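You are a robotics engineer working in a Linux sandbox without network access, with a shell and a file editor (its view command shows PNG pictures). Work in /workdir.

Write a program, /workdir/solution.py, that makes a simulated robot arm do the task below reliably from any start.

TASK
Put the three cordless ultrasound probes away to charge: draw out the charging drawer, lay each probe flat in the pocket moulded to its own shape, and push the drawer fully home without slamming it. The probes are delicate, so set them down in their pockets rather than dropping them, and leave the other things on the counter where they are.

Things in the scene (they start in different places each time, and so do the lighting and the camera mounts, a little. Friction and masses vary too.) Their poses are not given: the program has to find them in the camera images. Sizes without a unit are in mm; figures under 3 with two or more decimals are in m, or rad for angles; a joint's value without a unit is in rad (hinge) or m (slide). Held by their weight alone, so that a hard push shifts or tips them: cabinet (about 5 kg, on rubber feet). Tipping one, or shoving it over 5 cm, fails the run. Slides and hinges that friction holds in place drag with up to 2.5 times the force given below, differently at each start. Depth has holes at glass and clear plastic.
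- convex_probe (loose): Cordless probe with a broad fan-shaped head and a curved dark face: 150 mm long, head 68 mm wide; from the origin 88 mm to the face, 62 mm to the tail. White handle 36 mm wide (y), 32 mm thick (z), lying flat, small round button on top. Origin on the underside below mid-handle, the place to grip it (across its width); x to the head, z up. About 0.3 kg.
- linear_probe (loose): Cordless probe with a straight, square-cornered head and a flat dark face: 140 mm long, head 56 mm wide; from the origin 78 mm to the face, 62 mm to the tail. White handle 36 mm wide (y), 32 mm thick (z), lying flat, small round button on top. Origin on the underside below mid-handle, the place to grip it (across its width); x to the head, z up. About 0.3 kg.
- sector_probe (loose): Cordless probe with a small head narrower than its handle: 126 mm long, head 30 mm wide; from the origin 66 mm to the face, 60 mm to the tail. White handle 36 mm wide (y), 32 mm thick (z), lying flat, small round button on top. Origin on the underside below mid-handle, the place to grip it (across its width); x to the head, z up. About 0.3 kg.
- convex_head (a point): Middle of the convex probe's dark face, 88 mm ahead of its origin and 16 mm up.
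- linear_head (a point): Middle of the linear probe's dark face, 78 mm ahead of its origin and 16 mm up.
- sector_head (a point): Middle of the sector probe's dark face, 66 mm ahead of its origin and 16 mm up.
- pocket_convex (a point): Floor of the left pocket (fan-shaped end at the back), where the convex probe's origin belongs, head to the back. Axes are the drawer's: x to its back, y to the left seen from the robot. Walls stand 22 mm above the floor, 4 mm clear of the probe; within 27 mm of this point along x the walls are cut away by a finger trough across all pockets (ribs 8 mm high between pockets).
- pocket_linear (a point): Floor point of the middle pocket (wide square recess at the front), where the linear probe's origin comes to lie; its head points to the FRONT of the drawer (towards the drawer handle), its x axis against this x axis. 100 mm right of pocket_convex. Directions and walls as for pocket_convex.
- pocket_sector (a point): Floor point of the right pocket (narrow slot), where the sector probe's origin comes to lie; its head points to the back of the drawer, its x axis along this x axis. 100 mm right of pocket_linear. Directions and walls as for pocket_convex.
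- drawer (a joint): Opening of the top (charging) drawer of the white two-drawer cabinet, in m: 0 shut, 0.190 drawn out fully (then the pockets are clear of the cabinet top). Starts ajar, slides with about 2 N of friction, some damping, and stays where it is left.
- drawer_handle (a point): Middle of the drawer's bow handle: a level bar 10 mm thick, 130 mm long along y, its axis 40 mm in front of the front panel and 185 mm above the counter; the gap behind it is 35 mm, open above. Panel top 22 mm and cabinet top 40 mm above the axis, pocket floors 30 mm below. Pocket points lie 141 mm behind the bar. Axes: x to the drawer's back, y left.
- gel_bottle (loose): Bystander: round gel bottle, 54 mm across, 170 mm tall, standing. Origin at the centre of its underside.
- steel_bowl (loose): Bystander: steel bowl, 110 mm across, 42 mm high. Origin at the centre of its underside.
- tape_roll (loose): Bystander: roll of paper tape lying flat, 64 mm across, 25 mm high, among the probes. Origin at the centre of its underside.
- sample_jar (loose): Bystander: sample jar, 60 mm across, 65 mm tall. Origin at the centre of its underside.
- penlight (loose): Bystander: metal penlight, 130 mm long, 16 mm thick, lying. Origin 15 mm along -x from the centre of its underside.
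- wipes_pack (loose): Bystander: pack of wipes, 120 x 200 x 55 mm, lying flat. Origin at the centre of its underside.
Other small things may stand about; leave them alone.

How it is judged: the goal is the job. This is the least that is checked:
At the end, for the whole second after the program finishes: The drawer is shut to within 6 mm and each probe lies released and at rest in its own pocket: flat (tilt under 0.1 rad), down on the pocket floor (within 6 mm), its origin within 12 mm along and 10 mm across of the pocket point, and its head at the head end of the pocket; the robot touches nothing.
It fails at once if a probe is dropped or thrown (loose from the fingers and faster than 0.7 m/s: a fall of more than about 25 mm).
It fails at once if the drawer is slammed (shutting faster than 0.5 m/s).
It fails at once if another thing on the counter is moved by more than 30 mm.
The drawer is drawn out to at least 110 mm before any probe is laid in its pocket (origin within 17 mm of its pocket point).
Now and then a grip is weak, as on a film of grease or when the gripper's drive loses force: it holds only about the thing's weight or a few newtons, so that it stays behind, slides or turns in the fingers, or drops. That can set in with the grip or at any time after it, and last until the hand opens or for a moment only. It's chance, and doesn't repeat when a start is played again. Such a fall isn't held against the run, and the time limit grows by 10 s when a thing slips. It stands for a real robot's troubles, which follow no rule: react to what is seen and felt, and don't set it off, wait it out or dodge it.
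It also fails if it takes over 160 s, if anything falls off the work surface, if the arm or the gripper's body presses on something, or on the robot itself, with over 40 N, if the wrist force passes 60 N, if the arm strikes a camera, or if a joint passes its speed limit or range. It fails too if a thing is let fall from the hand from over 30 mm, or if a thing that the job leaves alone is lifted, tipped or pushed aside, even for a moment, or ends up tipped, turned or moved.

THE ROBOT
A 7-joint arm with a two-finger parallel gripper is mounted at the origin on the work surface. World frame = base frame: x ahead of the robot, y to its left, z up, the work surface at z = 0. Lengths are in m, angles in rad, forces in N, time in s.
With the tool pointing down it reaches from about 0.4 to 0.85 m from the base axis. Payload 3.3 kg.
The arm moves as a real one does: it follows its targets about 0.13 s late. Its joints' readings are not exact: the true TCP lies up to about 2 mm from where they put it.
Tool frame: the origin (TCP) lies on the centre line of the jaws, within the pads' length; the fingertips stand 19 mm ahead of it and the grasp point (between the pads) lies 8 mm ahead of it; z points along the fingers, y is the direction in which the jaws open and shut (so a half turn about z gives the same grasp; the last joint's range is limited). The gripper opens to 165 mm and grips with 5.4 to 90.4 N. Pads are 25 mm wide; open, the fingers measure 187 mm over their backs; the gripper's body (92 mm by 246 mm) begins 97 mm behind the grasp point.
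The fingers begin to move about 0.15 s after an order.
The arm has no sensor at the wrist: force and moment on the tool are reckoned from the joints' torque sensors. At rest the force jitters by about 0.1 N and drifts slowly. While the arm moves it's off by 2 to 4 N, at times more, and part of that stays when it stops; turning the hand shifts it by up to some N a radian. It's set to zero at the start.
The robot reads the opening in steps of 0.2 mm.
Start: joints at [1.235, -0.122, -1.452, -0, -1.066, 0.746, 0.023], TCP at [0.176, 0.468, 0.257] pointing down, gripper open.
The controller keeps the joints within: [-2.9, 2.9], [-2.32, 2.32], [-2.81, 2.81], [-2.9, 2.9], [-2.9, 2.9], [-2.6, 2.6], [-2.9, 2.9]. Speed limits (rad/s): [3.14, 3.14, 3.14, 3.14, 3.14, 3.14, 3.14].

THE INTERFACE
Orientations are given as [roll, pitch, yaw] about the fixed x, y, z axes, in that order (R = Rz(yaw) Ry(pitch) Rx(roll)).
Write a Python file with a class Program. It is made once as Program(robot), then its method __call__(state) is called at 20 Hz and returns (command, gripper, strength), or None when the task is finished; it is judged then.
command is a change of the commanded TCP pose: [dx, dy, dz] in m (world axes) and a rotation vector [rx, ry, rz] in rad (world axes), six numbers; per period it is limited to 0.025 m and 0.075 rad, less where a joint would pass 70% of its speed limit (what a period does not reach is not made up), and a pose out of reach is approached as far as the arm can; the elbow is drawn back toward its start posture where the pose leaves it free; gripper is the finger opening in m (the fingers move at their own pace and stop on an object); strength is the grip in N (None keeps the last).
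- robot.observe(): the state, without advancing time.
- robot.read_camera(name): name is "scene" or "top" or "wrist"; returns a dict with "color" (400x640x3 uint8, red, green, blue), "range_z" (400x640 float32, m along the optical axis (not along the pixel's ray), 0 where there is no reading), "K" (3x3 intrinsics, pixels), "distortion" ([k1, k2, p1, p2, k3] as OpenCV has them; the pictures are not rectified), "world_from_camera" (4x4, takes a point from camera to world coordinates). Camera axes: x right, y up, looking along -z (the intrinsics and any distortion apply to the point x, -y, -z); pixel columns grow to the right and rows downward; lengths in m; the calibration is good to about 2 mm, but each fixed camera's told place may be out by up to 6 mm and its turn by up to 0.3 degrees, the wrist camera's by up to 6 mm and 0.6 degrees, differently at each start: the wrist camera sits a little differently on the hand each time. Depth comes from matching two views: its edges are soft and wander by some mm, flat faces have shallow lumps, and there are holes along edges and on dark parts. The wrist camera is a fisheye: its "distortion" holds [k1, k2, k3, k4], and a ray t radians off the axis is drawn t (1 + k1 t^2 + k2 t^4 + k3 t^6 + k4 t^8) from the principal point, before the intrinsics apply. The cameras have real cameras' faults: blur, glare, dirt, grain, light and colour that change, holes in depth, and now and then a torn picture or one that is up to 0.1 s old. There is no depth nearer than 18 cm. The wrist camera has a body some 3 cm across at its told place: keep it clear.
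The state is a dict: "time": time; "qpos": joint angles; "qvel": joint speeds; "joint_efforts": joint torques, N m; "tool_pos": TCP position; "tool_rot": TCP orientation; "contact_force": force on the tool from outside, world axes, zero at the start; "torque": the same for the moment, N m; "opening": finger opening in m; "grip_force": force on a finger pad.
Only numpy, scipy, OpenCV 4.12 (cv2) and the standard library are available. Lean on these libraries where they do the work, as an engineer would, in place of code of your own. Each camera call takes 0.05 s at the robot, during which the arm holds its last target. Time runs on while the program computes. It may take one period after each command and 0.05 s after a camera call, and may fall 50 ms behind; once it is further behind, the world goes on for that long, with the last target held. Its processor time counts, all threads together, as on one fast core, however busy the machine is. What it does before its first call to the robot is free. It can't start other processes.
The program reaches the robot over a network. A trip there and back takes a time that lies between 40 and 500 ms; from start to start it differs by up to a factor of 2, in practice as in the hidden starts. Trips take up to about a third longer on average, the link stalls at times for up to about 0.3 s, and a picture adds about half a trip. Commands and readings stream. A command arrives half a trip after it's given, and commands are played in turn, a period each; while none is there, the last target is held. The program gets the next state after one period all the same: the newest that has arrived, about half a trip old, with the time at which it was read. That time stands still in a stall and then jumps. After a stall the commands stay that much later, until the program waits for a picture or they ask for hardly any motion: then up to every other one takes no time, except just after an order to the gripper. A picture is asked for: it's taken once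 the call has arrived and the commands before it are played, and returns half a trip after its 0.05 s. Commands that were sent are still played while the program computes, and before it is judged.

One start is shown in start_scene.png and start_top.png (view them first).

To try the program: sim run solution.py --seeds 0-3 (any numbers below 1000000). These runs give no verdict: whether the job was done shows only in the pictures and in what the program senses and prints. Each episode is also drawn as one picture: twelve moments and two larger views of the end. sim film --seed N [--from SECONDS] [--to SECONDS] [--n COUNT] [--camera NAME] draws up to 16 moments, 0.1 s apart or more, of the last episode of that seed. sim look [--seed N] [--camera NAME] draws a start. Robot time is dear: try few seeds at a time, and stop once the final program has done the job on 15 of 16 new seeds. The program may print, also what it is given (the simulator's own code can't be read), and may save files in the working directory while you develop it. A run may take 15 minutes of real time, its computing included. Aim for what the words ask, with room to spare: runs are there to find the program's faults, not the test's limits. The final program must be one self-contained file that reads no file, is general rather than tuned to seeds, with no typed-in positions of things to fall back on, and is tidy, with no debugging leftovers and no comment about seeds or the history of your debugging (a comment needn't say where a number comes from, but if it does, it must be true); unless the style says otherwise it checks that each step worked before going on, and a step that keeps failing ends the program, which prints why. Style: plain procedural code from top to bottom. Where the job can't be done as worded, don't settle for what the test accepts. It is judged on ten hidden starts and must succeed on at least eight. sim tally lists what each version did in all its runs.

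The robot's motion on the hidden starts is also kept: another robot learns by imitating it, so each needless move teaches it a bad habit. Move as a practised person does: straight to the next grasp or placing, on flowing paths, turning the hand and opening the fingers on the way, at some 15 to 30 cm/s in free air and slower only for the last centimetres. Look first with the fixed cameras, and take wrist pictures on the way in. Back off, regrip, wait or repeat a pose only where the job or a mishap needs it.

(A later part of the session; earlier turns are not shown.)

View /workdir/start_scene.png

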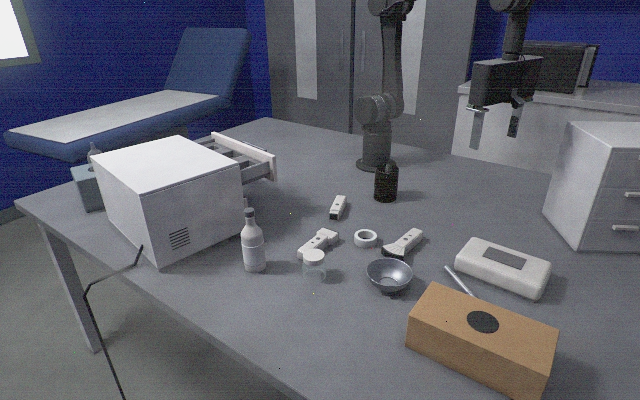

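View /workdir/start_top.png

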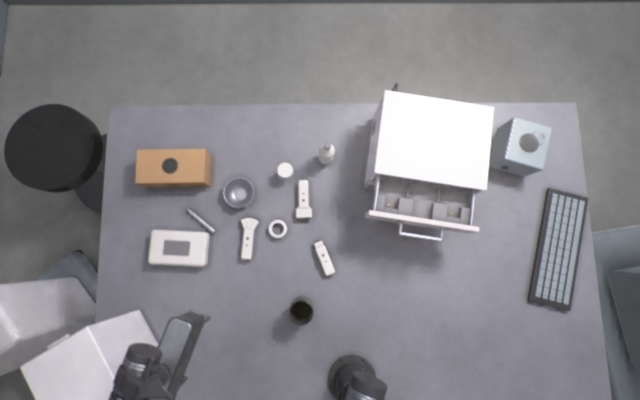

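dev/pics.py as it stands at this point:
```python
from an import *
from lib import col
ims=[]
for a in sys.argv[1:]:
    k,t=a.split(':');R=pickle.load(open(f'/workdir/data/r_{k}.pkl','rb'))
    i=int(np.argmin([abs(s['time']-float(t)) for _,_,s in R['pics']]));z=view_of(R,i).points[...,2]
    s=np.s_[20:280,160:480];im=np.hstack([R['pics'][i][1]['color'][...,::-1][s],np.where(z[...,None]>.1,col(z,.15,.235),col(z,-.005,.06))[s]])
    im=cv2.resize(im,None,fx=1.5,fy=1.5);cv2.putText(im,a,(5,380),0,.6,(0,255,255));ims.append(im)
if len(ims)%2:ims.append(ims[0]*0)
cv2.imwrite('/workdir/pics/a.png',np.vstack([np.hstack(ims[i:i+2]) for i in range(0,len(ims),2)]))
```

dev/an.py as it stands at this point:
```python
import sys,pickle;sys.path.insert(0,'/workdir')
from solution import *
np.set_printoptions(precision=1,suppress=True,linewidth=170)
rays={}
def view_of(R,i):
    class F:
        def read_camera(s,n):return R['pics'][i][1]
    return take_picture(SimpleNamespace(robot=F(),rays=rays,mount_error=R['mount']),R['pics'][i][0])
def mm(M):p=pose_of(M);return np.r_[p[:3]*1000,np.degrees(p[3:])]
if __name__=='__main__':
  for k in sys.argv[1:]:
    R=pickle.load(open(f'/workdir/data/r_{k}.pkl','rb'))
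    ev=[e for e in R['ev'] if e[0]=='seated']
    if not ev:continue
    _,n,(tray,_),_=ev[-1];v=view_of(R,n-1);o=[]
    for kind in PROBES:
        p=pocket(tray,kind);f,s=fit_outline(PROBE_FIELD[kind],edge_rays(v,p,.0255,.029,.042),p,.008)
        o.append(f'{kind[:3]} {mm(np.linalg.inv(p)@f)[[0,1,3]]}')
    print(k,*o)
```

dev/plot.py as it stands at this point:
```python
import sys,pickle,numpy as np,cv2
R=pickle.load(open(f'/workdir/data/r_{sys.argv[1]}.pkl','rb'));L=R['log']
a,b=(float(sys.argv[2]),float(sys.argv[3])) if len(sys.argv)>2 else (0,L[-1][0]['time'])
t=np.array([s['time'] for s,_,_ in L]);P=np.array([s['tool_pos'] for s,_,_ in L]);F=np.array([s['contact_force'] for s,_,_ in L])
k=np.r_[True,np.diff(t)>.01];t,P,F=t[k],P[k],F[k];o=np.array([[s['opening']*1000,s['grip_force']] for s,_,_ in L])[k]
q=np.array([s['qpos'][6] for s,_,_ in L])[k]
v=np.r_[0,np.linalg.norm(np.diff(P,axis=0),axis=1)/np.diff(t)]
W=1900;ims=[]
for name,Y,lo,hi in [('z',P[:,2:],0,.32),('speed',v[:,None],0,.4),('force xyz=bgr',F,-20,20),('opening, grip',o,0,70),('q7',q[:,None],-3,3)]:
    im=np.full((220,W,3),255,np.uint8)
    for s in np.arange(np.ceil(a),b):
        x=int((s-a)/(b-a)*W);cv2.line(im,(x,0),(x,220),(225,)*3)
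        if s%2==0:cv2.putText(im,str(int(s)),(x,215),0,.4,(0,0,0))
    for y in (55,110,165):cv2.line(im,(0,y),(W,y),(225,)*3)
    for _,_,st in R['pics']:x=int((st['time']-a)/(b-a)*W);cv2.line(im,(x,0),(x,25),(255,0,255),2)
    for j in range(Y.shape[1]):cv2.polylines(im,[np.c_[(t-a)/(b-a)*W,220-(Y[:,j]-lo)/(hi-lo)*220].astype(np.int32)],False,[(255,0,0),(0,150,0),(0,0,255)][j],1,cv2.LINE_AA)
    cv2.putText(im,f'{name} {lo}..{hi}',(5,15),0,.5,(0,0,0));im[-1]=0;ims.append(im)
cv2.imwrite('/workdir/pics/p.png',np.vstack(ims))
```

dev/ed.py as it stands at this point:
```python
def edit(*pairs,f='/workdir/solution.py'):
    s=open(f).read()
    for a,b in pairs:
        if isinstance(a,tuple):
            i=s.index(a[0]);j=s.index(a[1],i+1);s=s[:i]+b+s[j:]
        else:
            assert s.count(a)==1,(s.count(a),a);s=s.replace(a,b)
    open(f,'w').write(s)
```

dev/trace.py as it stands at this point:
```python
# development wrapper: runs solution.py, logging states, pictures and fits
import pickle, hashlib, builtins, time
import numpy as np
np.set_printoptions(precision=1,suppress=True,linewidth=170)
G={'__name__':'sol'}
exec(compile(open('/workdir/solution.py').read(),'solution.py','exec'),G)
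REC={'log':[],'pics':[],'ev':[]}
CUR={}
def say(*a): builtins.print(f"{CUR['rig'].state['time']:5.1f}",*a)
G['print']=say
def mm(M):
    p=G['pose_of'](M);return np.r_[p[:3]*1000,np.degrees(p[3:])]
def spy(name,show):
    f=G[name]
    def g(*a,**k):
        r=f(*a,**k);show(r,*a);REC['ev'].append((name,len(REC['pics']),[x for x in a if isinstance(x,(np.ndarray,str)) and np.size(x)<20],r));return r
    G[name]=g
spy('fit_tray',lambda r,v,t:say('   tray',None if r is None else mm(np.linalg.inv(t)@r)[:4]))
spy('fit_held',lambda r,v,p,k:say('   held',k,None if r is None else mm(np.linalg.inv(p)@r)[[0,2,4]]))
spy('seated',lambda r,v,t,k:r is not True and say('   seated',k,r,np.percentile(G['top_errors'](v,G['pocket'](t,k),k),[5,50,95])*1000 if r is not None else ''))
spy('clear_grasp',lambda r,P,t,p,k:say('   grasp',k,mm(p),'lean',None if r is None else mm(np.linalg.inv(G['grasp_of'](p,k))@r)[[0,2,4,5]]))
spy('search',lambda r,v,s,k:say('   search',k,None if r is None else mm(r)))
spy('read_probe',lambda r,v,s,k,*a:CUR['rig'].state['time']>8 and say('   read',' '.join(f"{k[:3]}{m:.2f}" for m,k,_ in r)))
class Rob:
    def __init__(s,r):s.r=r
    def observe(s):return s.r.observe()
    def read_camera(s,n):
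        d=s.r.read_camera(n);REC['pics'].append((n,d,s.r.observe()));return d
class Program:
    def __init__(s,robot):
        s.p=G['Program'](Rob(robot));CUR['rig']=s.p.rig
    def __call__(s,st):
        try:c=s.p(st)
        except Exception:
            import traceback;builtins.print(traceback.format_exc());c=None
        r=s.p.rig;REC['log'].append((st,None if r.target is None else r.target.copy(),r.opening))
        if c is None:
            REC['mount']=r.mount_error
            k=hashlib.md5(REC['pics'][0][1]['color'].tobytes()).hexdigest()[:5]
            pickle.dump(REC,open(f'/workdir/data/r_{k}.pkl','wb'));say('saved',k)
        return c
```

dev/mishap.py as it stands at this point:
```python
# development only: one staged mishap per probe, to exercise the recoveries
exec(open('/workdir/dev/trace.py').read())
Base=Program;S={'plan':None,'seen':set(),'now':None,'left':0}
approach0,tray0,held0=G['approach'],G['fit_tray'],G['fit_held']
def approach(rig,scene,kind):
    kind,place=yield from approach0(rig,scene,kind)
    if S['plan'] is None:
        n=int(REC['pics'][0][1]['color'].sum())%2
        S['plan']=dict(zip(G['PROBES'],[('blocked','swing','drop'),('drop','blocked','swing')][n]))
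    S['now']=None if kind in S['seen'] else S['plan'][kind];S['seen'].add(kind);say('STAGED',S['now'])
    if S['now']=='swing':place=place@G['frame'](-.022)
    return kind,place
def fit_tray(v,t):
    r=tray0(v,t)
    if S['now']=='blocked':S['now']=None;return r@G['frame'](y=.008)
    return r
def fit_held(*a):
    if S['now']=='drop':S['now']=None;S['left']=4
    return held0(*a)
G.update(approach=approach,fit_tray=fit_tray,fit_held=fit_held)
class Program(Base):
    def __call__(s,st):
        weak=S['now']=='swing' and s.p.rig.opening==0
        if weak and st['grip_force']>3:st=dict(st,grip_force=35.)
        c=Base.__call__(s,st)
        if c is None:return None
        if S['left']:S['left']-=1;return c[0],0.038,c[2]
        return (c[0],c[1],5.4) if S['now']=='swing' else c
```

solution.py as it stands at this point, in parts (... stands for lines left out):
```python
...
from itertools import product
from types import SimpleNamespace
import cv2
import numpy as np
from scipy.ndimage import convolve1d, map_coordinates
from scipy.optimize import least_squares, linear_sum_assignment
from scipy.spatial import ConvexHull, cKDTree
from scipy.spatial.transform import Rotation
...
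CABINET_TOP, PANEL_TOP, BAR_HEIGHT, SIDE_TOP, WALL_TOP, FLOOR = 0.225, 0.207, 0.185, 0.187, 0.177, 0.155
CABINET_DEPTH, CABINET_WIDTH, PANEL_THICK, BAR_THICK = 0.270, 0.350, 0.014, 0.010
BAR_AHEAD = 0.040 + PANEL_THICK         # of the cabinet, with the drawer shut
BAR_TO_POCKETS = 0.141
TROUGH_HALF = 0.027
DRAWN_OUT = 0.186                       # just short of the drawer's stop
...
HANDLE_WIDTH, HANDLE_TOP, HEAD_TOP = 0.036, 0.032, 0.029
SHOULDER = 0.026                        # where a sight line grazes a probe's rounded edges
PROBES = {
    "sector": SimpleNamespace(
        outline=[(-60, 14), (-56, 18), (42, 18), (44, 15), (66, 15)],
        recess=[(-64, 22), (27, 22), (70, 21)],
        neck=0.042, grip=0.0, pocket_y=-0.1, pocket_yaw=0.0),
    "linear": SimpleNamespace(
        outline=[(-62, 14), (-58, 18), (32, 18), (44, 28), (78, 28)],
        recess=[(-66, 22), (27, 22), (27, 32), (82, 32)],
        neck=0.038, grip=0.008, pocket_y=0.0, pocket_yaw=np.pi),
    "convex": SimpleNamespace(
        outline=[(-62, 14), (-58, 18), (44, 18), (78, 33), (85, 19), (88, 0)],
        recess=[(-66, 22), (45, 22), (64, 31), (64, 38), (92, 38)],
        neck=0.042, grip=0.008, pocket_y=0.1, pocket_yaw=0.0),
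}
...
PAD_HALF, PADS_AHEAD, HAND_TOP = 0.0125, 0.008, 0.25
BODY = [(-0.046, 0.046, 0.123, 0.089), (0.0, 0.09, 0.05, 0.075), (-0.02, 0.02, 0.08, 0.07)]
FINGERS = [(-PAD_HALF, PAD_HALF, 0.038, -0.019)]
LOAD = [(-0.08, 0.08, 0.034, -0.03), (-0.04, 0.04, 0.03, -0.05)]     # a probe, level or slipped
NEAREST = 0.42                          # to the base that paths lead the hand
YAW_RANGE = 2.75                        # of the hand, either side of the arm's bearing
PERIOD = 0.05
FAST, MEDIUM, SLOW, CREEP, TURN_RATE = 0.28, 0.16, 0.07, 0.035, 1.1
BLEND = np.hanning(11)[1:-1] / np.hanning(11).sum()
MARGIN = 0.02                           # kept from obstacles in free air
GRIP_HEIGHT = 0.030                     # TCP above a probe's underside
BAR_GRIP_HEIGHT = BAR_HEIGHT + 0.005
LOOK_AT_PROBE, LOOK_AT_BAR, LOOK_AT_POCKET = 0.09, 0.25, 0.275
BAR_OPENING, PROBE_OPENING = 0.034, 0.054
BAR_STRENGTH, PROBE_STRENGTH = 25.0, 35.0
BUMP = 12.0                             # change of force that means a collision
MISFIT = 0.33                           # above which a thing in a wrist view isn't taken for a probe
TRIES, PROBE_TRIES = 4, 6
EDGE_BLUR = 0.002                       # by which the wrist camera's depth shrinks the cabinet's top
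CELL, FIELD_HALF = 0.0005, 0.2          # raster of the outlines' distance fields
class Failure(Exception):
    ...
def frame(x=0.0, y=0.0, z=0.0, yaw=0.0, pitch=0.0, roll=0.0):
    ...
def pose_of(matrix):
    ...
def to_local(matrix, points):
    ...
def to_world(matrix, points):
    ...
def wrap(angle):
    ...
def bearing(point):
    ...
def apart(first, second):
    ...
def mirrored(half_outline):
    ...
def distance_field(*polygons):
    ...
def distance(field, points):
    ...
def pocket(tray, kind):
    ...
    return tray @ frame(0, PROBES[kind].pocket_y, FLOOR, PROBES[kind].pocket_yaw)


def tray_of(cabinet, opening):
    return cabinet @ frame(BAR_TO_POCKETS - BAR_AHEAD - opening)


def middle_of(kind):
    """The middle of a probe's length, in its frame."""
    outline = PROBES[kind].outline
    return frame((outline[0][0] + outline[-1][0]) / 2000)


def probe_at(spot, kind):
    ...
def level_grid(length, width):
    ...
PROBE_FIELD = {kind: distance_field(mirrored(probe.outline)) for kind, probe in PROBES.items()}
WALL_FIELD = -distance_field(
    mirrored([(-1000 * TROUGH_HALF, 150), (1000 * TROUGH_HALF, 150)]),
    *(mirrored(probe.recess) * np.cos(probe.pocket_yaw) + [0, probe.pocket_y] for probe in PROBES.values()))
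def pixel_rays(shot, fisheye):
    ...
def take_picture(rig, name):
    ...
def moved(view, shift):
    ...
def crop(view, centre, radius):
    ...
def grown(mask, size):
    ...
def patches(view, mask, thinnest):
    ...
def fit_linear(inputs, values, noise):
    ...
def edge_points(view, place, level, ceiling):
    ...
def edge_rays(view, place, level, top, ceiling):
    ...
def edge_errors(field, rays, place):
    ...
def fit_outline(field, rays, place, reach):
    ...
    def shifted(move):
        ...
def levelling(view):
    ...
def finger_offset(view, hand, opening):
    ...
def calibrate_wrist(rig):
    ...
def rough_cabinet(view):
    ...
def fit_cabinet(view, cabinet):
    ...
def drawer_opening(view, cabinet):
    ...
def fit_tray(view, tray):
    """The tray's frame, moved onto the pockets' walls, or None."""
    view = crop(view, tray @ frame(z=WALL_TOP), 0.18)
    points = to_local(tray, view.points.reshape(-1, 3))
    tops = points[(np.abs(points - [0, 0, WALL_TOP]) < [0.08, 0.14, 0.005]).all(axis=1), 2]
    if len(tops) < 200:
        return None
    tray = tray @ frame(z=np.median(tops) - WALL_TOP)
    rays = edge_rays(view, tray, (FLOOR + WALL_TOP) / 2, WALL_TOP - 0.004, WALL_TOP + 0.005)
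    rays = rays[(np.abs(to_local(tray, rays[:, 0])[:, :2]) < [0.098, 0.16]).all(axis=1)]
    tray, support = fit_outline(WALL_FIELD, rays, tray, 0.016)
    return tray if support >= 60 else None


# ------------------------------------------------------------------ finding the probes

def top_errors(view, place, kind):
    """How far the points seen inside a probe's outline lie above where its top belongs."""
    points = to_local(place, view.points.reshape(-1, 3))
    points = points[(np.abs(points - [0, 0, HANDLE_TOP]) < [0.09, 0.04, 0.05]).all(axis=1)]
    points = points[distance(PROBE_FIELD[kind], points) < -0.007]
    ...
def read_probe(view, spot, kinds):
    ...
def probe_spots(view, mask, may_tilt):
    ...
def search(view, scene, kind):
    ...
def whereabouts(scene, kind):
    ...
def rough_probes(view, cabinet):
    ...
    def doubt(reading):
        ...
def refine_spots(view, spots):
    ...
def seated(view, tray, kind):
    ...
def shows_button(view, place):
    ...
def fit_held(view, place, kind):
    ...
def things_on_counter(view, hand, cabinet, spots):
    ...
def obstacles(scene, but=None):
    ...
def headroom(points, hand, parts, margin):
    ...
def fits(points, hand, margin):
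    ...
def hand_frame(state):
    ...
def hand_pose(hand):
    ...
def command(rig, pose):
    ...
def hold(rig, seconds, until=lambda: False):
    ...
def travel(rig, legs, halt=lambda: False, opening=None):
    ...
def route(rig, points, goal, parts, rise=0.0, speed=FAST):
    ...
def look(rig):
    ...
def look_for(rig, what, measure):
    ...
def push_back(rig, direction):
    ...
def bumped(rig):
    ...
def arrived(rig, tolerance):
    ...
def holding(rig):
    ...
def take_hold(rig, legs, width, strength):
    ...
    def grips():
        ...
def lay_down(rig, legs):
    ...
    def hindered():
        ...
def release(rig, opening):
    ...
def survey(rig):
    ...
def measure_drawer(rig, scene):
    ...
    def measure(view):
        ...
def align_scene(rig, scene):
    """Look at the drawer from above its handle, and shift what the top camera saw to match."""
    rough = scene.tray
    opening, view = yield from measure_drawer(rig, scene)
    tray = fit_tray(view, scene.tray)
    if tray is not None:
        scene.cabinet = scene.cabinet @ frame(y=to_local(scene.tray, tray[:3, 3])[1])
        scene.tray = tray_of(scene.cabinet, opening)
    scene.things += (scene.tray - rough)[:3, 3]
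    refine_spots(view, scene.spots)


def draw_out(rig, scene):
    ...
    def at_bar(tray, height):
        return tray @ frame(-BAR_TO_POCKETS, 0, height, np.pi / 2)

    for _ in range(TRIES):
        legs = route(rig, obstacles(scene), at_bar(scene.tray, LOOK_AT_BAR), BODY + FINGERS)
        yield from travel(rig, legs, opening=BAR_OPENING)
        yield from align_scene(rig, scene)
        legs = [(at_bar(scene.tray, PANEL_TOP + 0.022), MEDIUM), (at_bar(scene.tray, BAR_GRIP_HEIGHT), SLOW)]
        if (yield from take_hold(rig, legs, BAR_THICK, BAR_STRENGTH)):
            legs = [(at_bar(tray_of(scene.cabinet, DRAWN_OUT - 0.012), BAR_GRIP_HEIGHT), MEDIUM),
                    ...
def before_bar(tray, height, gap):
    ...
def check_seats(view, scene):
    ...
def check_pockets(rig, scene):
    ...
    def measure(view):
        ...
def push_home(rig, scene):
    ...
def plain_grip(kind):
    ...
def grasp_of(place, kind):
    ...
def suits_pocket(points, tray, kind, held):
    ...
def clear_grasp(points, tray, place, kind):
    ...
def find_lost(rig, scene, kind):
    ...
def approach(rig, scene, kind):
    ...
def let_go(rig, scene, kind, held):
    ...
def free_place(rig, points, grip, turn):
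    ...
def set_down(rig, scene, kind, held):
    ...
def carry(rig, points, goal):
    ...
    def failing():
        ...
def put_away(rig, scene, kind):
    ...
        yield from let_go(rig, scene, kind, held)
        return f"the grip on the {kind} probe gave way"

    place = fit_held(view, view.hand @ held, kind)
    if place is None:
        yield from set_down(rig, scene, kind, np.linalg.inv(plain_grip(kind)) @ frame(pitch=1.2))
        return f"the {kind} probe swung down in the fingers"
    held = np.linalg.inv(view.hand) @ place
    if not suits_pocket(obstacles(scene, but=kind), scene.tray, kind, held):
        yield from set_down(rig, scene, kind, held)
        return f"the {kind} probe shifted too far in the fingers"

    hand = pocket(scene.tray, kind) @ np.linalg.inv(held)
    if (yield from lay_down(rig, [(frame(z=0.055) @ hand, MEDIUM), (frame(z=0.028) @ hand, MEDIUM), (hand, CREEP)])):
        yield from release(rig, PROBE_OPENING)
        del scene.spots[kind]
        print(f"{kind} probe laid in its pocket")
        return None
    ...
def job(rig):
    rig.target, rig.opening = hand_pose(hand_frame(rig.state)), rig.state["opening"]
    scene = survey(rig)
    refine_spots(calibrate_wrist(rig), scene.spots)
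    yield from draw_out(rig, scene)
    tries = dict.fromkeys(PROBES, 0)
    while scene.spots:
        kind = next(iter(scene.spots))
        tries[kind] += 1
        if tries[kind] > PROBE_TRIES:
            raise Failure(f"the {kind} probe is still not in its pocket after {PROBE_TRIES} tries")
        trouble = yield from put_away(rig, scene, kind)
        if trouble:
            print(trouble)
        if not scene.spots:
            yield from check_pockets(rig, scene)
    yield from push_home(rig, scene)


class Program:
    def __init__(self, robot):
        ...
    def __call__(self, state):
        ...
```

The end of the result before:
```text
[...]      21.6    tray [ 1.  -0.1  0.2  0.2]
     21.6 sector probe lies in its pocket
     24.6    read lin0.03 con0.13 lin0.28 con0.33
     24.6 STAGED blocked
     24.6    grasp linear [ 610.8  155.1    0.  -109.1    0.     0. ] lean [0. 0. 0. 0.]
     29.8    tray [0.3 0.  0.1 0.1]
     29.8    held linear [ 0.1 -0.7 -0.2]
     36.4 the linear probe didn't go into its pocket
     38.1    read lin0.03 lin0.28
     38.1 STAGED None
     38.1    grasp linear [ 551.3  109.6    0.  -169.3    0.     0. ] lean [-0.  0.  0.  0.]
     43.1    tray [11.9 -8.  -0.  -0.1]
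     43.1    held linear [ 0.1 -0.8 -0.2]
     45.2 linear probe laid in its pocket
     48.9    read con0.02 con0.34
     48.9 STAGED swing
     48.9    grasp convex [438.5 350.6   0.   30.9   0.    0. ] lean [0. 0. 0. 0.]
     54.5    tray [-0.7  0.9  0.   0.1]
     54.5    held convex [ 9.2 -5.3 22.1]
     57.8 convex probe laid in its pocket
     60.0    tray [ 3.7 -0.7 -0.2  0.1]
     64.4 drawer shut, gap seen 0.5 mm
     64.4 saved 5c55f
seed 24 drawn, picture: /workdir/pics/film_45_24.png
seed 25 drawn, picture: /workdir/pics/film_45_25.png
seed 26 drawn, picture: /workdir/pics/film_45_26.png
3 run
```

```bash
cd /workdir; python3 dev/pics.py 418be:55.7 418be:62.9 5c55f:54.5 5c55f:60; cat > dev/t9.py <<'E'
from an import *
import glob,solution
f0=solution.fit_outline;o=[]
def f(field,rays,place,reach):
    r=f0(field,rays,place,reach);o.append((r[1],round(r[1]/len(rays),2)));return r
solution.fit_outline=f
for k in ['418be','5c55f','9ac4b','e43b5','d1803']:
    R=pickle.load(open(f'data/r_{k}.pkl','rb'));o=[]
    for e in R['ev']:
        if e[0]=='fit_tray' and e[3] is not None:fit_tray(view_of(R,e[1]-1),e[3])
    print(k,[(int(a),float(b)) for a,b in o]);o=[]
    for e in R['ev']:
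        if e[0]=='fit_tray' and e[3] is not None:t=fit_tray(view_of(R,e[1]-1),e[3]@frame(-.025));print('   off25',None if t is None else mm(np.linalg.inv(e[3])@t)[:2],o[-1][1],end='')
    print()
E
python3 dev/t9.py; python3 dev/plot.py 5c55f 28 60
```

View /workdir/pics/a.png

View /workdir/pics/p.png

```text
418be [(234, 1.0), (355, 0.97), (718, 0.99), (390, 0.98), (391, 0.98), (301, 0.84), (591, 0.99)]
   off25 [-0. -0.] 1.0   off25 [ 0.1 -0.1] 0.96   off25 [-0.  -0.3] 0.99   off25 [ 0. -0.] 0.97   off25 [ 0. -0.] 0.97   off25 [-11.8   0.2] 0.31   off25 [ 0.1 -0. ] 0.99
5c55f [(383, 0.99), (399, 0.96), (704, 0.99), (386, 1.0), (404, 0.96), (248, 0.84), (483, 0.88)]
   off25 [-0. -0.] 0.99   off25 [ 0.  -0.2] 0.98   off25 [0.2 0.3] 0.99   off25 [0.1 0. ] 1.0   off25 [0.1 0. ] 0.96   off25 None 0.2   off25 [ 0.  -0.5] 0.87
9ac4b [(241, 1.0), (341, 0.99), (191, 0.94), (272, 0.83), (429, 0.84)]
   off25 [-0.  0.] 1.0   off25 [-0.2 -0.1] 0.98   off25 [-10.4  -0.6] 0.53   off25 [-0.1 -0.1] 0.82   off25 [-19.9   0. ] 0.29
e43b5 [(231, 1.0), (385, 0.98), (391, 0.9), (284, 0.87), (449, 0.9)]
   off25 [-0. -0.] 1.0   off25 [-0.  0.] 0.98   off25 [-0.   0.1] 0.88   off25 [-0.1  0. ] 0.87   off25 [ 0.  -0.7] 0.9
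d1803 [(222, 1.0), (329, 0.96), (367, 0.94), (260, 0.79), (457, 0.86)]
   off25 [-0. -0.] 1.0   off25 [ 0.  -0.1] 0.98   off25 [ 0.1 -0.1] 0.93   off25 [-25.2   0.5] 0.19   off25 [0. 0.] 0.87
```

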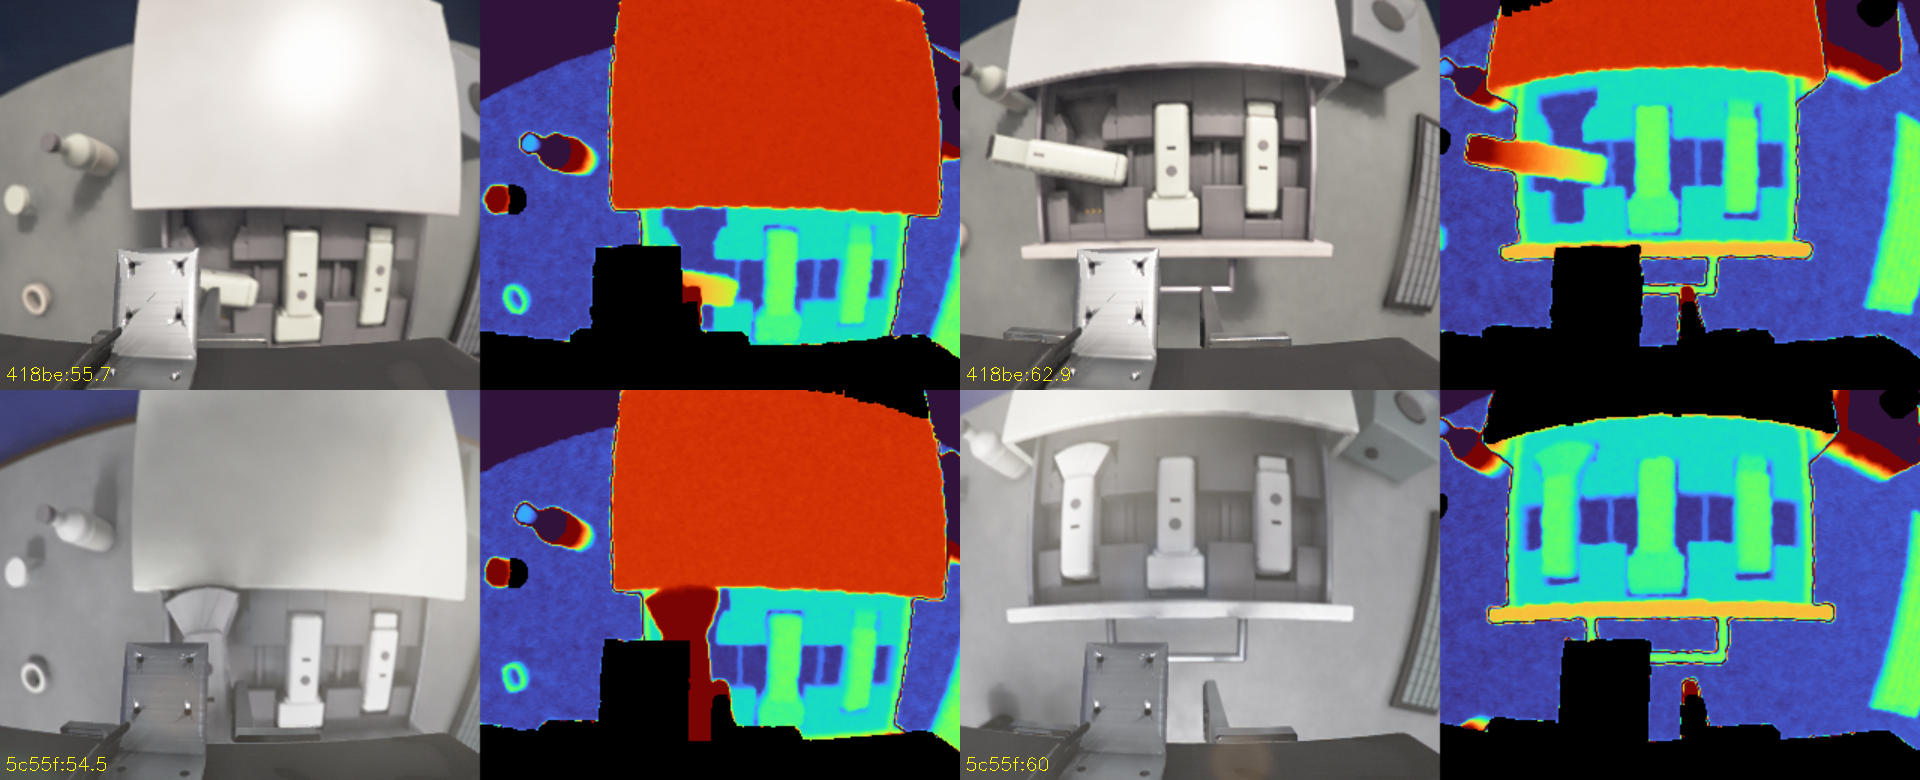

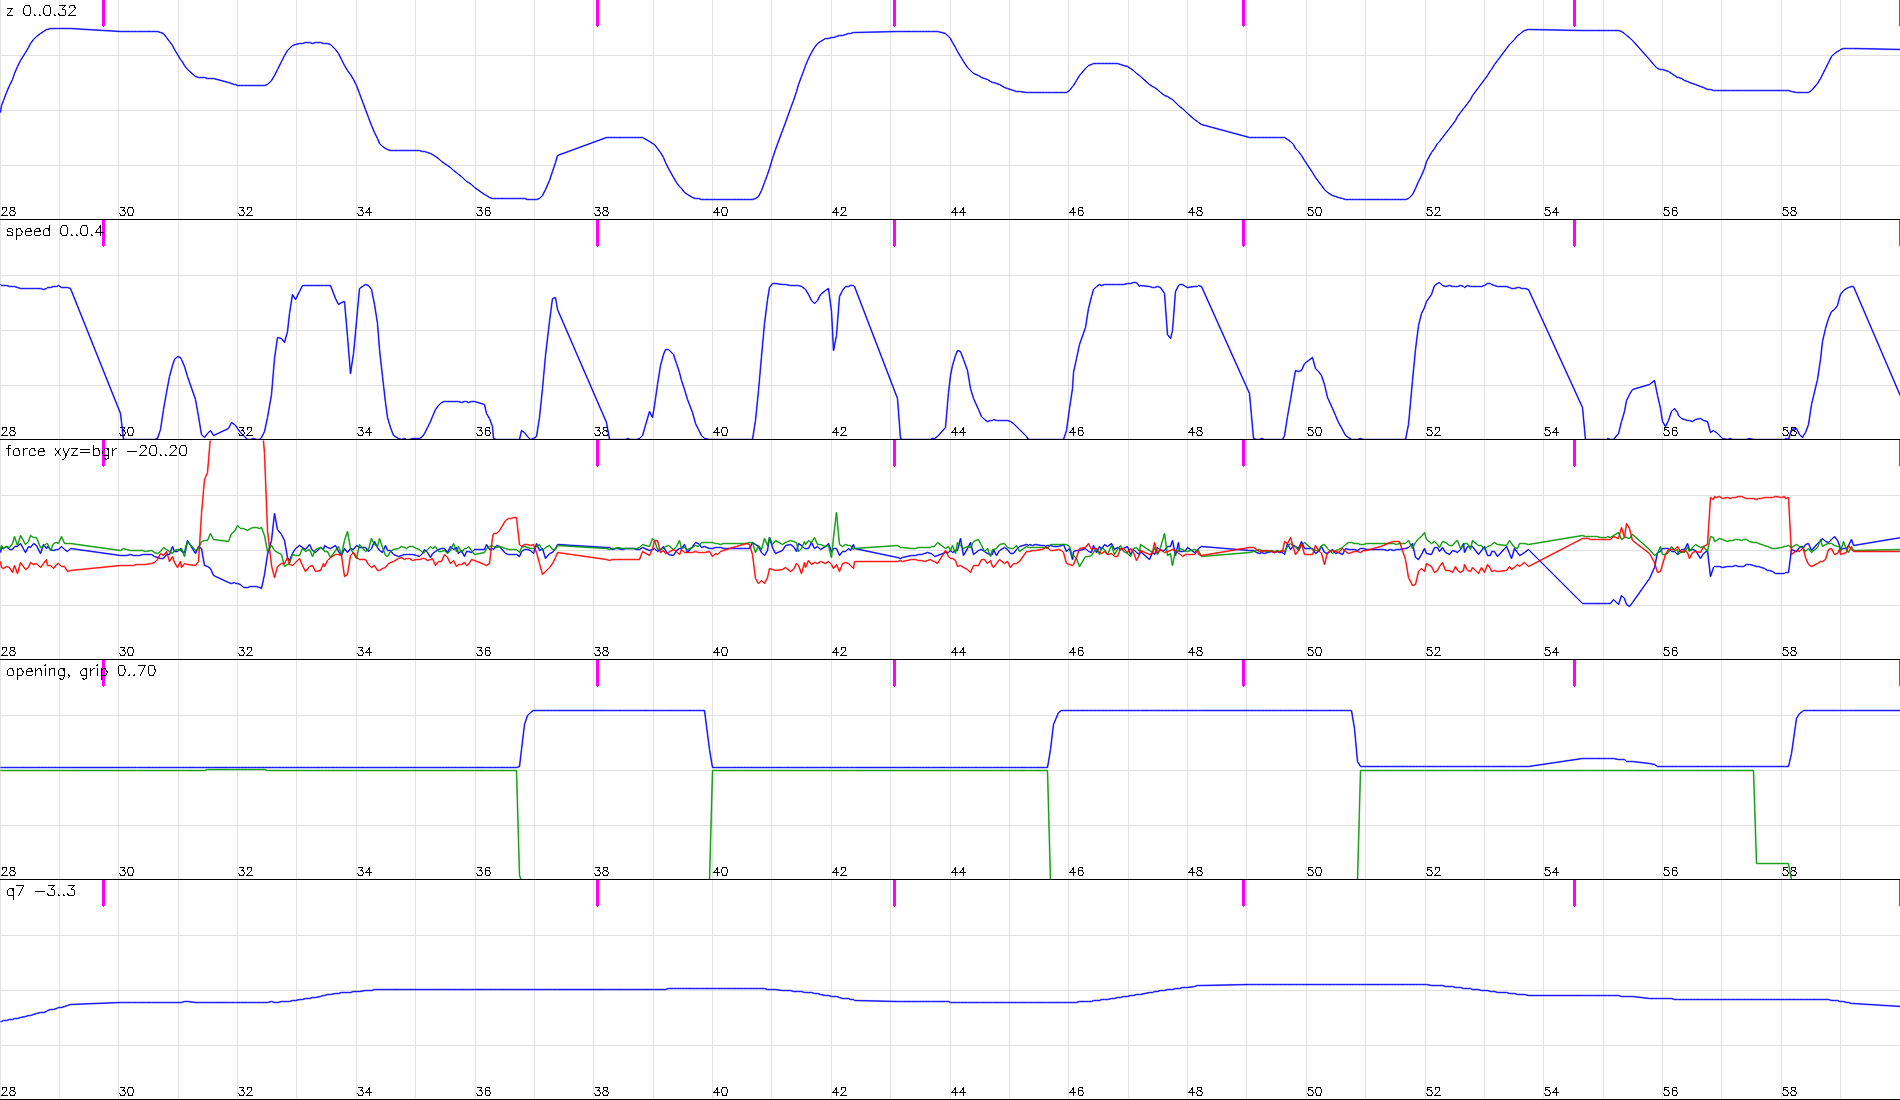

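```bash
cd /workdir; cat > dev/e7.py <<'E'
from ed import edit
edit(
('''    """The tray's frame, moved onto the pockets' walls, or None."""''','''    """The tray's frame, moved onto the pockets' walls, or None. The drawer may have been nudged in."""'''),
(("    rays = rays[(np.abs(to_local(tray, rays[:, 0])","# ------------------------------------------------------------------ finding the probes"),'''    for nudge in (0, 0.02, 0.04):
        guess = tray @ frame(nudge)
        inside = rays[(np.abs(to_local(guess, rays[:, 0])[:, :2]) < [0.098, 0.16]).all(axis=1)]
        fitted, support = fit_outline(WALL_FIELD, inside, guess, 0.016)
        if support > max(60, 0.62 * len(inside)):
            return fitted
    return None


'''),
("def middle_of(",'''def uncovered(scene, kind):
    """Whether the drawer is out far enough for a probe to pass the cabinet's top on its way into its pocket."""
    back = (mirrored(PROBES[kind].outline)[:, 0] * np.cos(PROBES[kind].pocket_yaw)).max()
    return to_local(scene.cabinet, scene.tray[:3, 3])[0] + back < -0.004


def middle_of('''),
("    held = np.linalg.inv(view.hand) @ place\n",'''    held = np.linalg.inv(view.hand) @ place
    if not uncovered(scene, kind):
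        yield from set_down(rig, scene, kind, held)
        return "the drawer has slid in"
'''),
("    yield from draw_out(rig, scene)\n    tries","    tries"),
("        trouble = yield from put_away","        if not uncovered(scene, kind):\n            yield from draw_out(rig, scene)\n        trouble = yield from put_away"),
('''    tries = dict.fromkeys''','''    yield from draw_out(rig, scene)
    tries = dict.fromkeys'''),
('''shift what the top camera saw to match."""''','''shift what the top camera saw to match; returns the opening."""'''),
("    refine_spots(view, scene.spots)\n\n","    refine_spots(view, scene.spots)\n    return opening\n\n"),
("        yield from align_scene(rig, scene)","        opening = yield from align_scene(rig, scene)"),
("tray_of(scene.cabinet, DRAWN_OUT - 0.012)","tray_of(scene.cabinet, max(opening, DRAWN_OUT - 0.012))"),
)
edit(("spy('search'","spy('uncovered',lambda r,s,k:k=='convex' and say('   gap',r,-1000*(G['to_local'](s.cabinet,s.tray[:3,3])[0]+.088)))\nspy('search'"),f='/workdir/dev/trace.py')
edit(("n=int(REC['pics'][0][1]['color'].sum())%2","n=int(REC['pics'][0][1]['color'].sum())%2"),("[('blocked','swing','drop'),('drop','blocked','swing')]","[('blocked','swing','drop'),('swing','blocked','drop')]"),("@G['frame'](-.022)","@G['frame'](-.02)"),f='/workdir/dev/mishap.py')
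E
python3 dev/e7.py; sim run dev/mishap.py --seeds 24,27,28 | grep -v -e printed -e ' read '
```

```text
seed 24: ran (89.3 s, 2.08 s of it while the program computed)
  peaks (forces smoothed over 0.04 s; joint_speed as a share of its limit): {'wrist_N': 29.05, 'joint_speed': 0.52}
      5.8    tray [ 0.3 -7.3  0.  -0.6]
      9.6 drawer drawn out to 184 mm
     13.0 STAGED swing
     13.0    grasp sector [623.9 172.6   0.  -18.6   0.    0. ] lean [0. 0. 0. 0.]
     18.7    tray [-2.5  0.2 -0.4 -0.5]
     18.7    held sector [18.2 -0.2 -0.4]
     24.2 the sector probe shifted too far in the fingers
     26.0 STAGED None
     26.0    grasp sector [615.7  94.3   0.    8.8   0.    0. ] lean [-0.  0.  0.  0.]
     31.5    tray [0.5 0.  0.1 0.1]
     31.5    held sector [-0.3 -0.3  0.9]
     33.6 sector probe laid in its pocket
     36.9 STAGED blocked
     36.9    grasp linear [ 445.6  118.2    0.  -110.3    0.     0. ] lean [0. 0. 0. 0.]
     42.1    tray [ 1.   0.1  0.2 -0. ]
     42.1    seated sector False [-22.2  -0.6   0.4]
     42.1 the sector probe doesn't lie right in its pocket
     42.1    held linear [ 0.1  0.  -0.2]
     48.5 the linear probe didn't go into its pocket
     51.8    tray [13.6 -6.6 -0.1  0.2]
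     51.8 sector probe lies in its pocket
     54.7 STAGED None
     54.7    grasp linear [ 569.   123.7    0.  -167.8    0.     0. ] lean [-0.  0.  0.  0.]
     59.8    tray [-0.6 -1.5  0.1 -0. ]
     59.8    held linear [ 0.1  0.3 -0.1]
     62.0 linear probe laid in its pocket
     62.0    gap False -2.733700412675344
     65.1    tray [ 1.   1.   0.2 -0.2]
     68.5 drawer drawn out to 184 mm
     72.3 STAGED drop
     72.3    grasp convex [433.5 391.7   0.   49.8   0.    0. ] lean [0. 0. 0. 0.]
     77.9    tray [-1.7 -0.3 -0.1 -0.2]
     77.9    held convex [-0.2  0.   0.4]
     77.9    gap True 10.757855601714287
     79.2 the convex probe didn't go into its pocket
     79.2    gap True 10.757855601714287
     81.5    tray [ 2.8  0.8 -0.1 -0.1]
     81.5 convex probe lies in its pocket
     83.0    tray [ 0.6  0.4 -0.   0.2]
     87.7 drawer shut, gap seen 0.8 mm
     87.7 saved 98b43
seed 27: ran (77.94 s, 1.7 s of it while the program computed)
  peaks (forces smoothed over 0.04 s; joint_speed as a share of its limit): {'wrist_N': 37.15, 'joint_speed': 0.41}
      5.8    tray [ 0.5 -1.9 -0.  -0.2]
      9.6 drawer drawn out to 184 mm
     12.8 STAGED blocked
     12.8    grasp sector [648.6 150.3   0.   50.8   0.    0. ] lean [-0.  0.  0.  0.]
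     18.6    tray [-1.2 -0.7 -0.4 -0.1]
     18.6    held sector [-0.2 -0.3  0.6]
     25.8 the sector probe didn't go into its pocket
     27.5 STAGED None
     27.5    grasp sector [612.1 102.4   0.    9.2   0.    0. ] lean [0. 0. 0. 0.]
     32.9    tray [15.1 -8.2 -0.2 -0.1]
     32.9    held sector [-0.3 -0.4  0.9]
     35.1 sector probe laid in its pocket
     38.4 STAGED swing
     38.4    grasp linear [ 466.2   93.9    0.  -119.     0.     0. ] lean [0. 0. 0. 0.]
     41.8 the grip on the linear probe gave way
     43.6 STAGED None
     43.6    grasp linear [ 454.2   75.2    0.  -119.5    0.     0. ] lean [-0.  0.  0.  0.]
     48.9    tray [ 0.4  0.4  0.3 -0.2]
     48.9    held linear [ 0.  -0.2 -0. ]
     51.1 linear probe laid in its pocket
     51.1    gap False -5.593690622057626
     54.1    tray [ 2.4 -0.4  0.1  0.6]
     57.4 drawer drawn out to 184 mm
     61.1 STAGED drop
     61.1    grasp convex [477.4 366.1   0.    6.2   0.    0. ] lean [-0.  0.  0.  0.]
     66.6    tray [-1.9 -0.4 -0.3  0.1]
     66.6    held convex [-0.  -0.1  0.1]
     66.6    gap True 10.530372356843703
     67.9 the convex probe didn't go into its pocket
     67.9    gap True 10.530372356843703
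     70.1    tray [ 4.2  1.1 -0.1  0.2]
     70.1 convex probe lies in its pocket
     71.8    tray [ 0.6  0.2 -0.1  0.1]
     76.3 drawer shut, gap seen 0.6 mm
     76.3 saved d2603
seed 28: ran (79.82 s, 2.04 s of it while the program computed)
  peaks (forces smoothed over 0.04 s; joint_speed as a share of its limit): {'wrist_N': 35.36, 'joint_speed': 0.51}
      6.0    tray [ 1.  -2.   0.4 -0.3]
     10.1 drawer drawn out to 184 mm
     13.2 STAGED blocked
     13.2    grasp sector [433.1 120.3   0.   -5.7   0.    0. ] lean [0. 0. 0. 0.]
     19.1    tray [-2.2  0.9  0.  -0.7]
     19.1    held sector [-0.3 -0.3  0.9]
     26.6 the sector probe didn't go into its pocket
     28.4 STAGED None
     28.4    grasp sector [418.6 136.5   0.   18.    0.    0. ] lean [-0.  0.  0.  0.]
     34.1    tray [11.6 -8.  -0.1  0.1]
     34.1    held sector [-0.3 -0.4  0.7]
     36.2 sector probe laid in its pocket
     39.6 STAGED swing
     39.6    grasp linear [ 651.6  163.1    0.  -122.7    0.     0. ] lean [0. 0. 0. 0.]
     44.9    tray [ 0.1 -0.   0.1  0.3]
     45.2 the grip on the linear probe gave way
     47.2    tray [ 0.7  0.8  0.  -0.3]
     47.2    seated linear False [-32.5 -31.7 -28.7]
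     47.2    search linear [600.  -87.8 166.5 160.6  -1.2 -32.9]
     49.5 STAGED None
     49.5    grasp linear [605.9 -90.5 166.  161.   -0.9 -32.9] lean [-1.2  9.9 -8.6  0. ]
     54.2    tray [-0.4 -1.   0.3  0.2]
     54.2    held linear [ 0.6  1.  -1.6]
     56.2 linear probe laid in its pocket
     56.2    gap False -0.5426898904553334
     59.4    tray [2.  0.7 0.5 0.1]
     62.9 drawer drawn out to 184 mm
     66.6 STAGED drop
     66.6    grasp convex [434.9 400.1   0.   29.2   0.    0. ] lean [0. 0. 0. 0.]
     72.4    tray [-2.4 -0.5 -0.  -0.3]
     72.4    held convex [ 0.   0.4 -0. ]
     72.4    gap True 11.153754149958312
     73.9 the convex probe didn't go into its pocket
     73.9    gap True 11.153754149958312
     76.3    tray [14.7  1.1  0.   0.3]
     76.3 convex probe lies in its pocket
     78.1    tray [ 0.3 -0.4 -0.  -0.1]
     78.1 giving up: the linear probe turned over in its fall and lies upside down in its pocket
     78.1 saved 5c3b1
seed 24 drawn, picture: /workdir/pics/film_48_24.png
seed 27 drawn, picture: /workdir/pics/film_48_27.png
seed 28 drawn, picture: /workdir/pics/film_48_28.png
3 run
```

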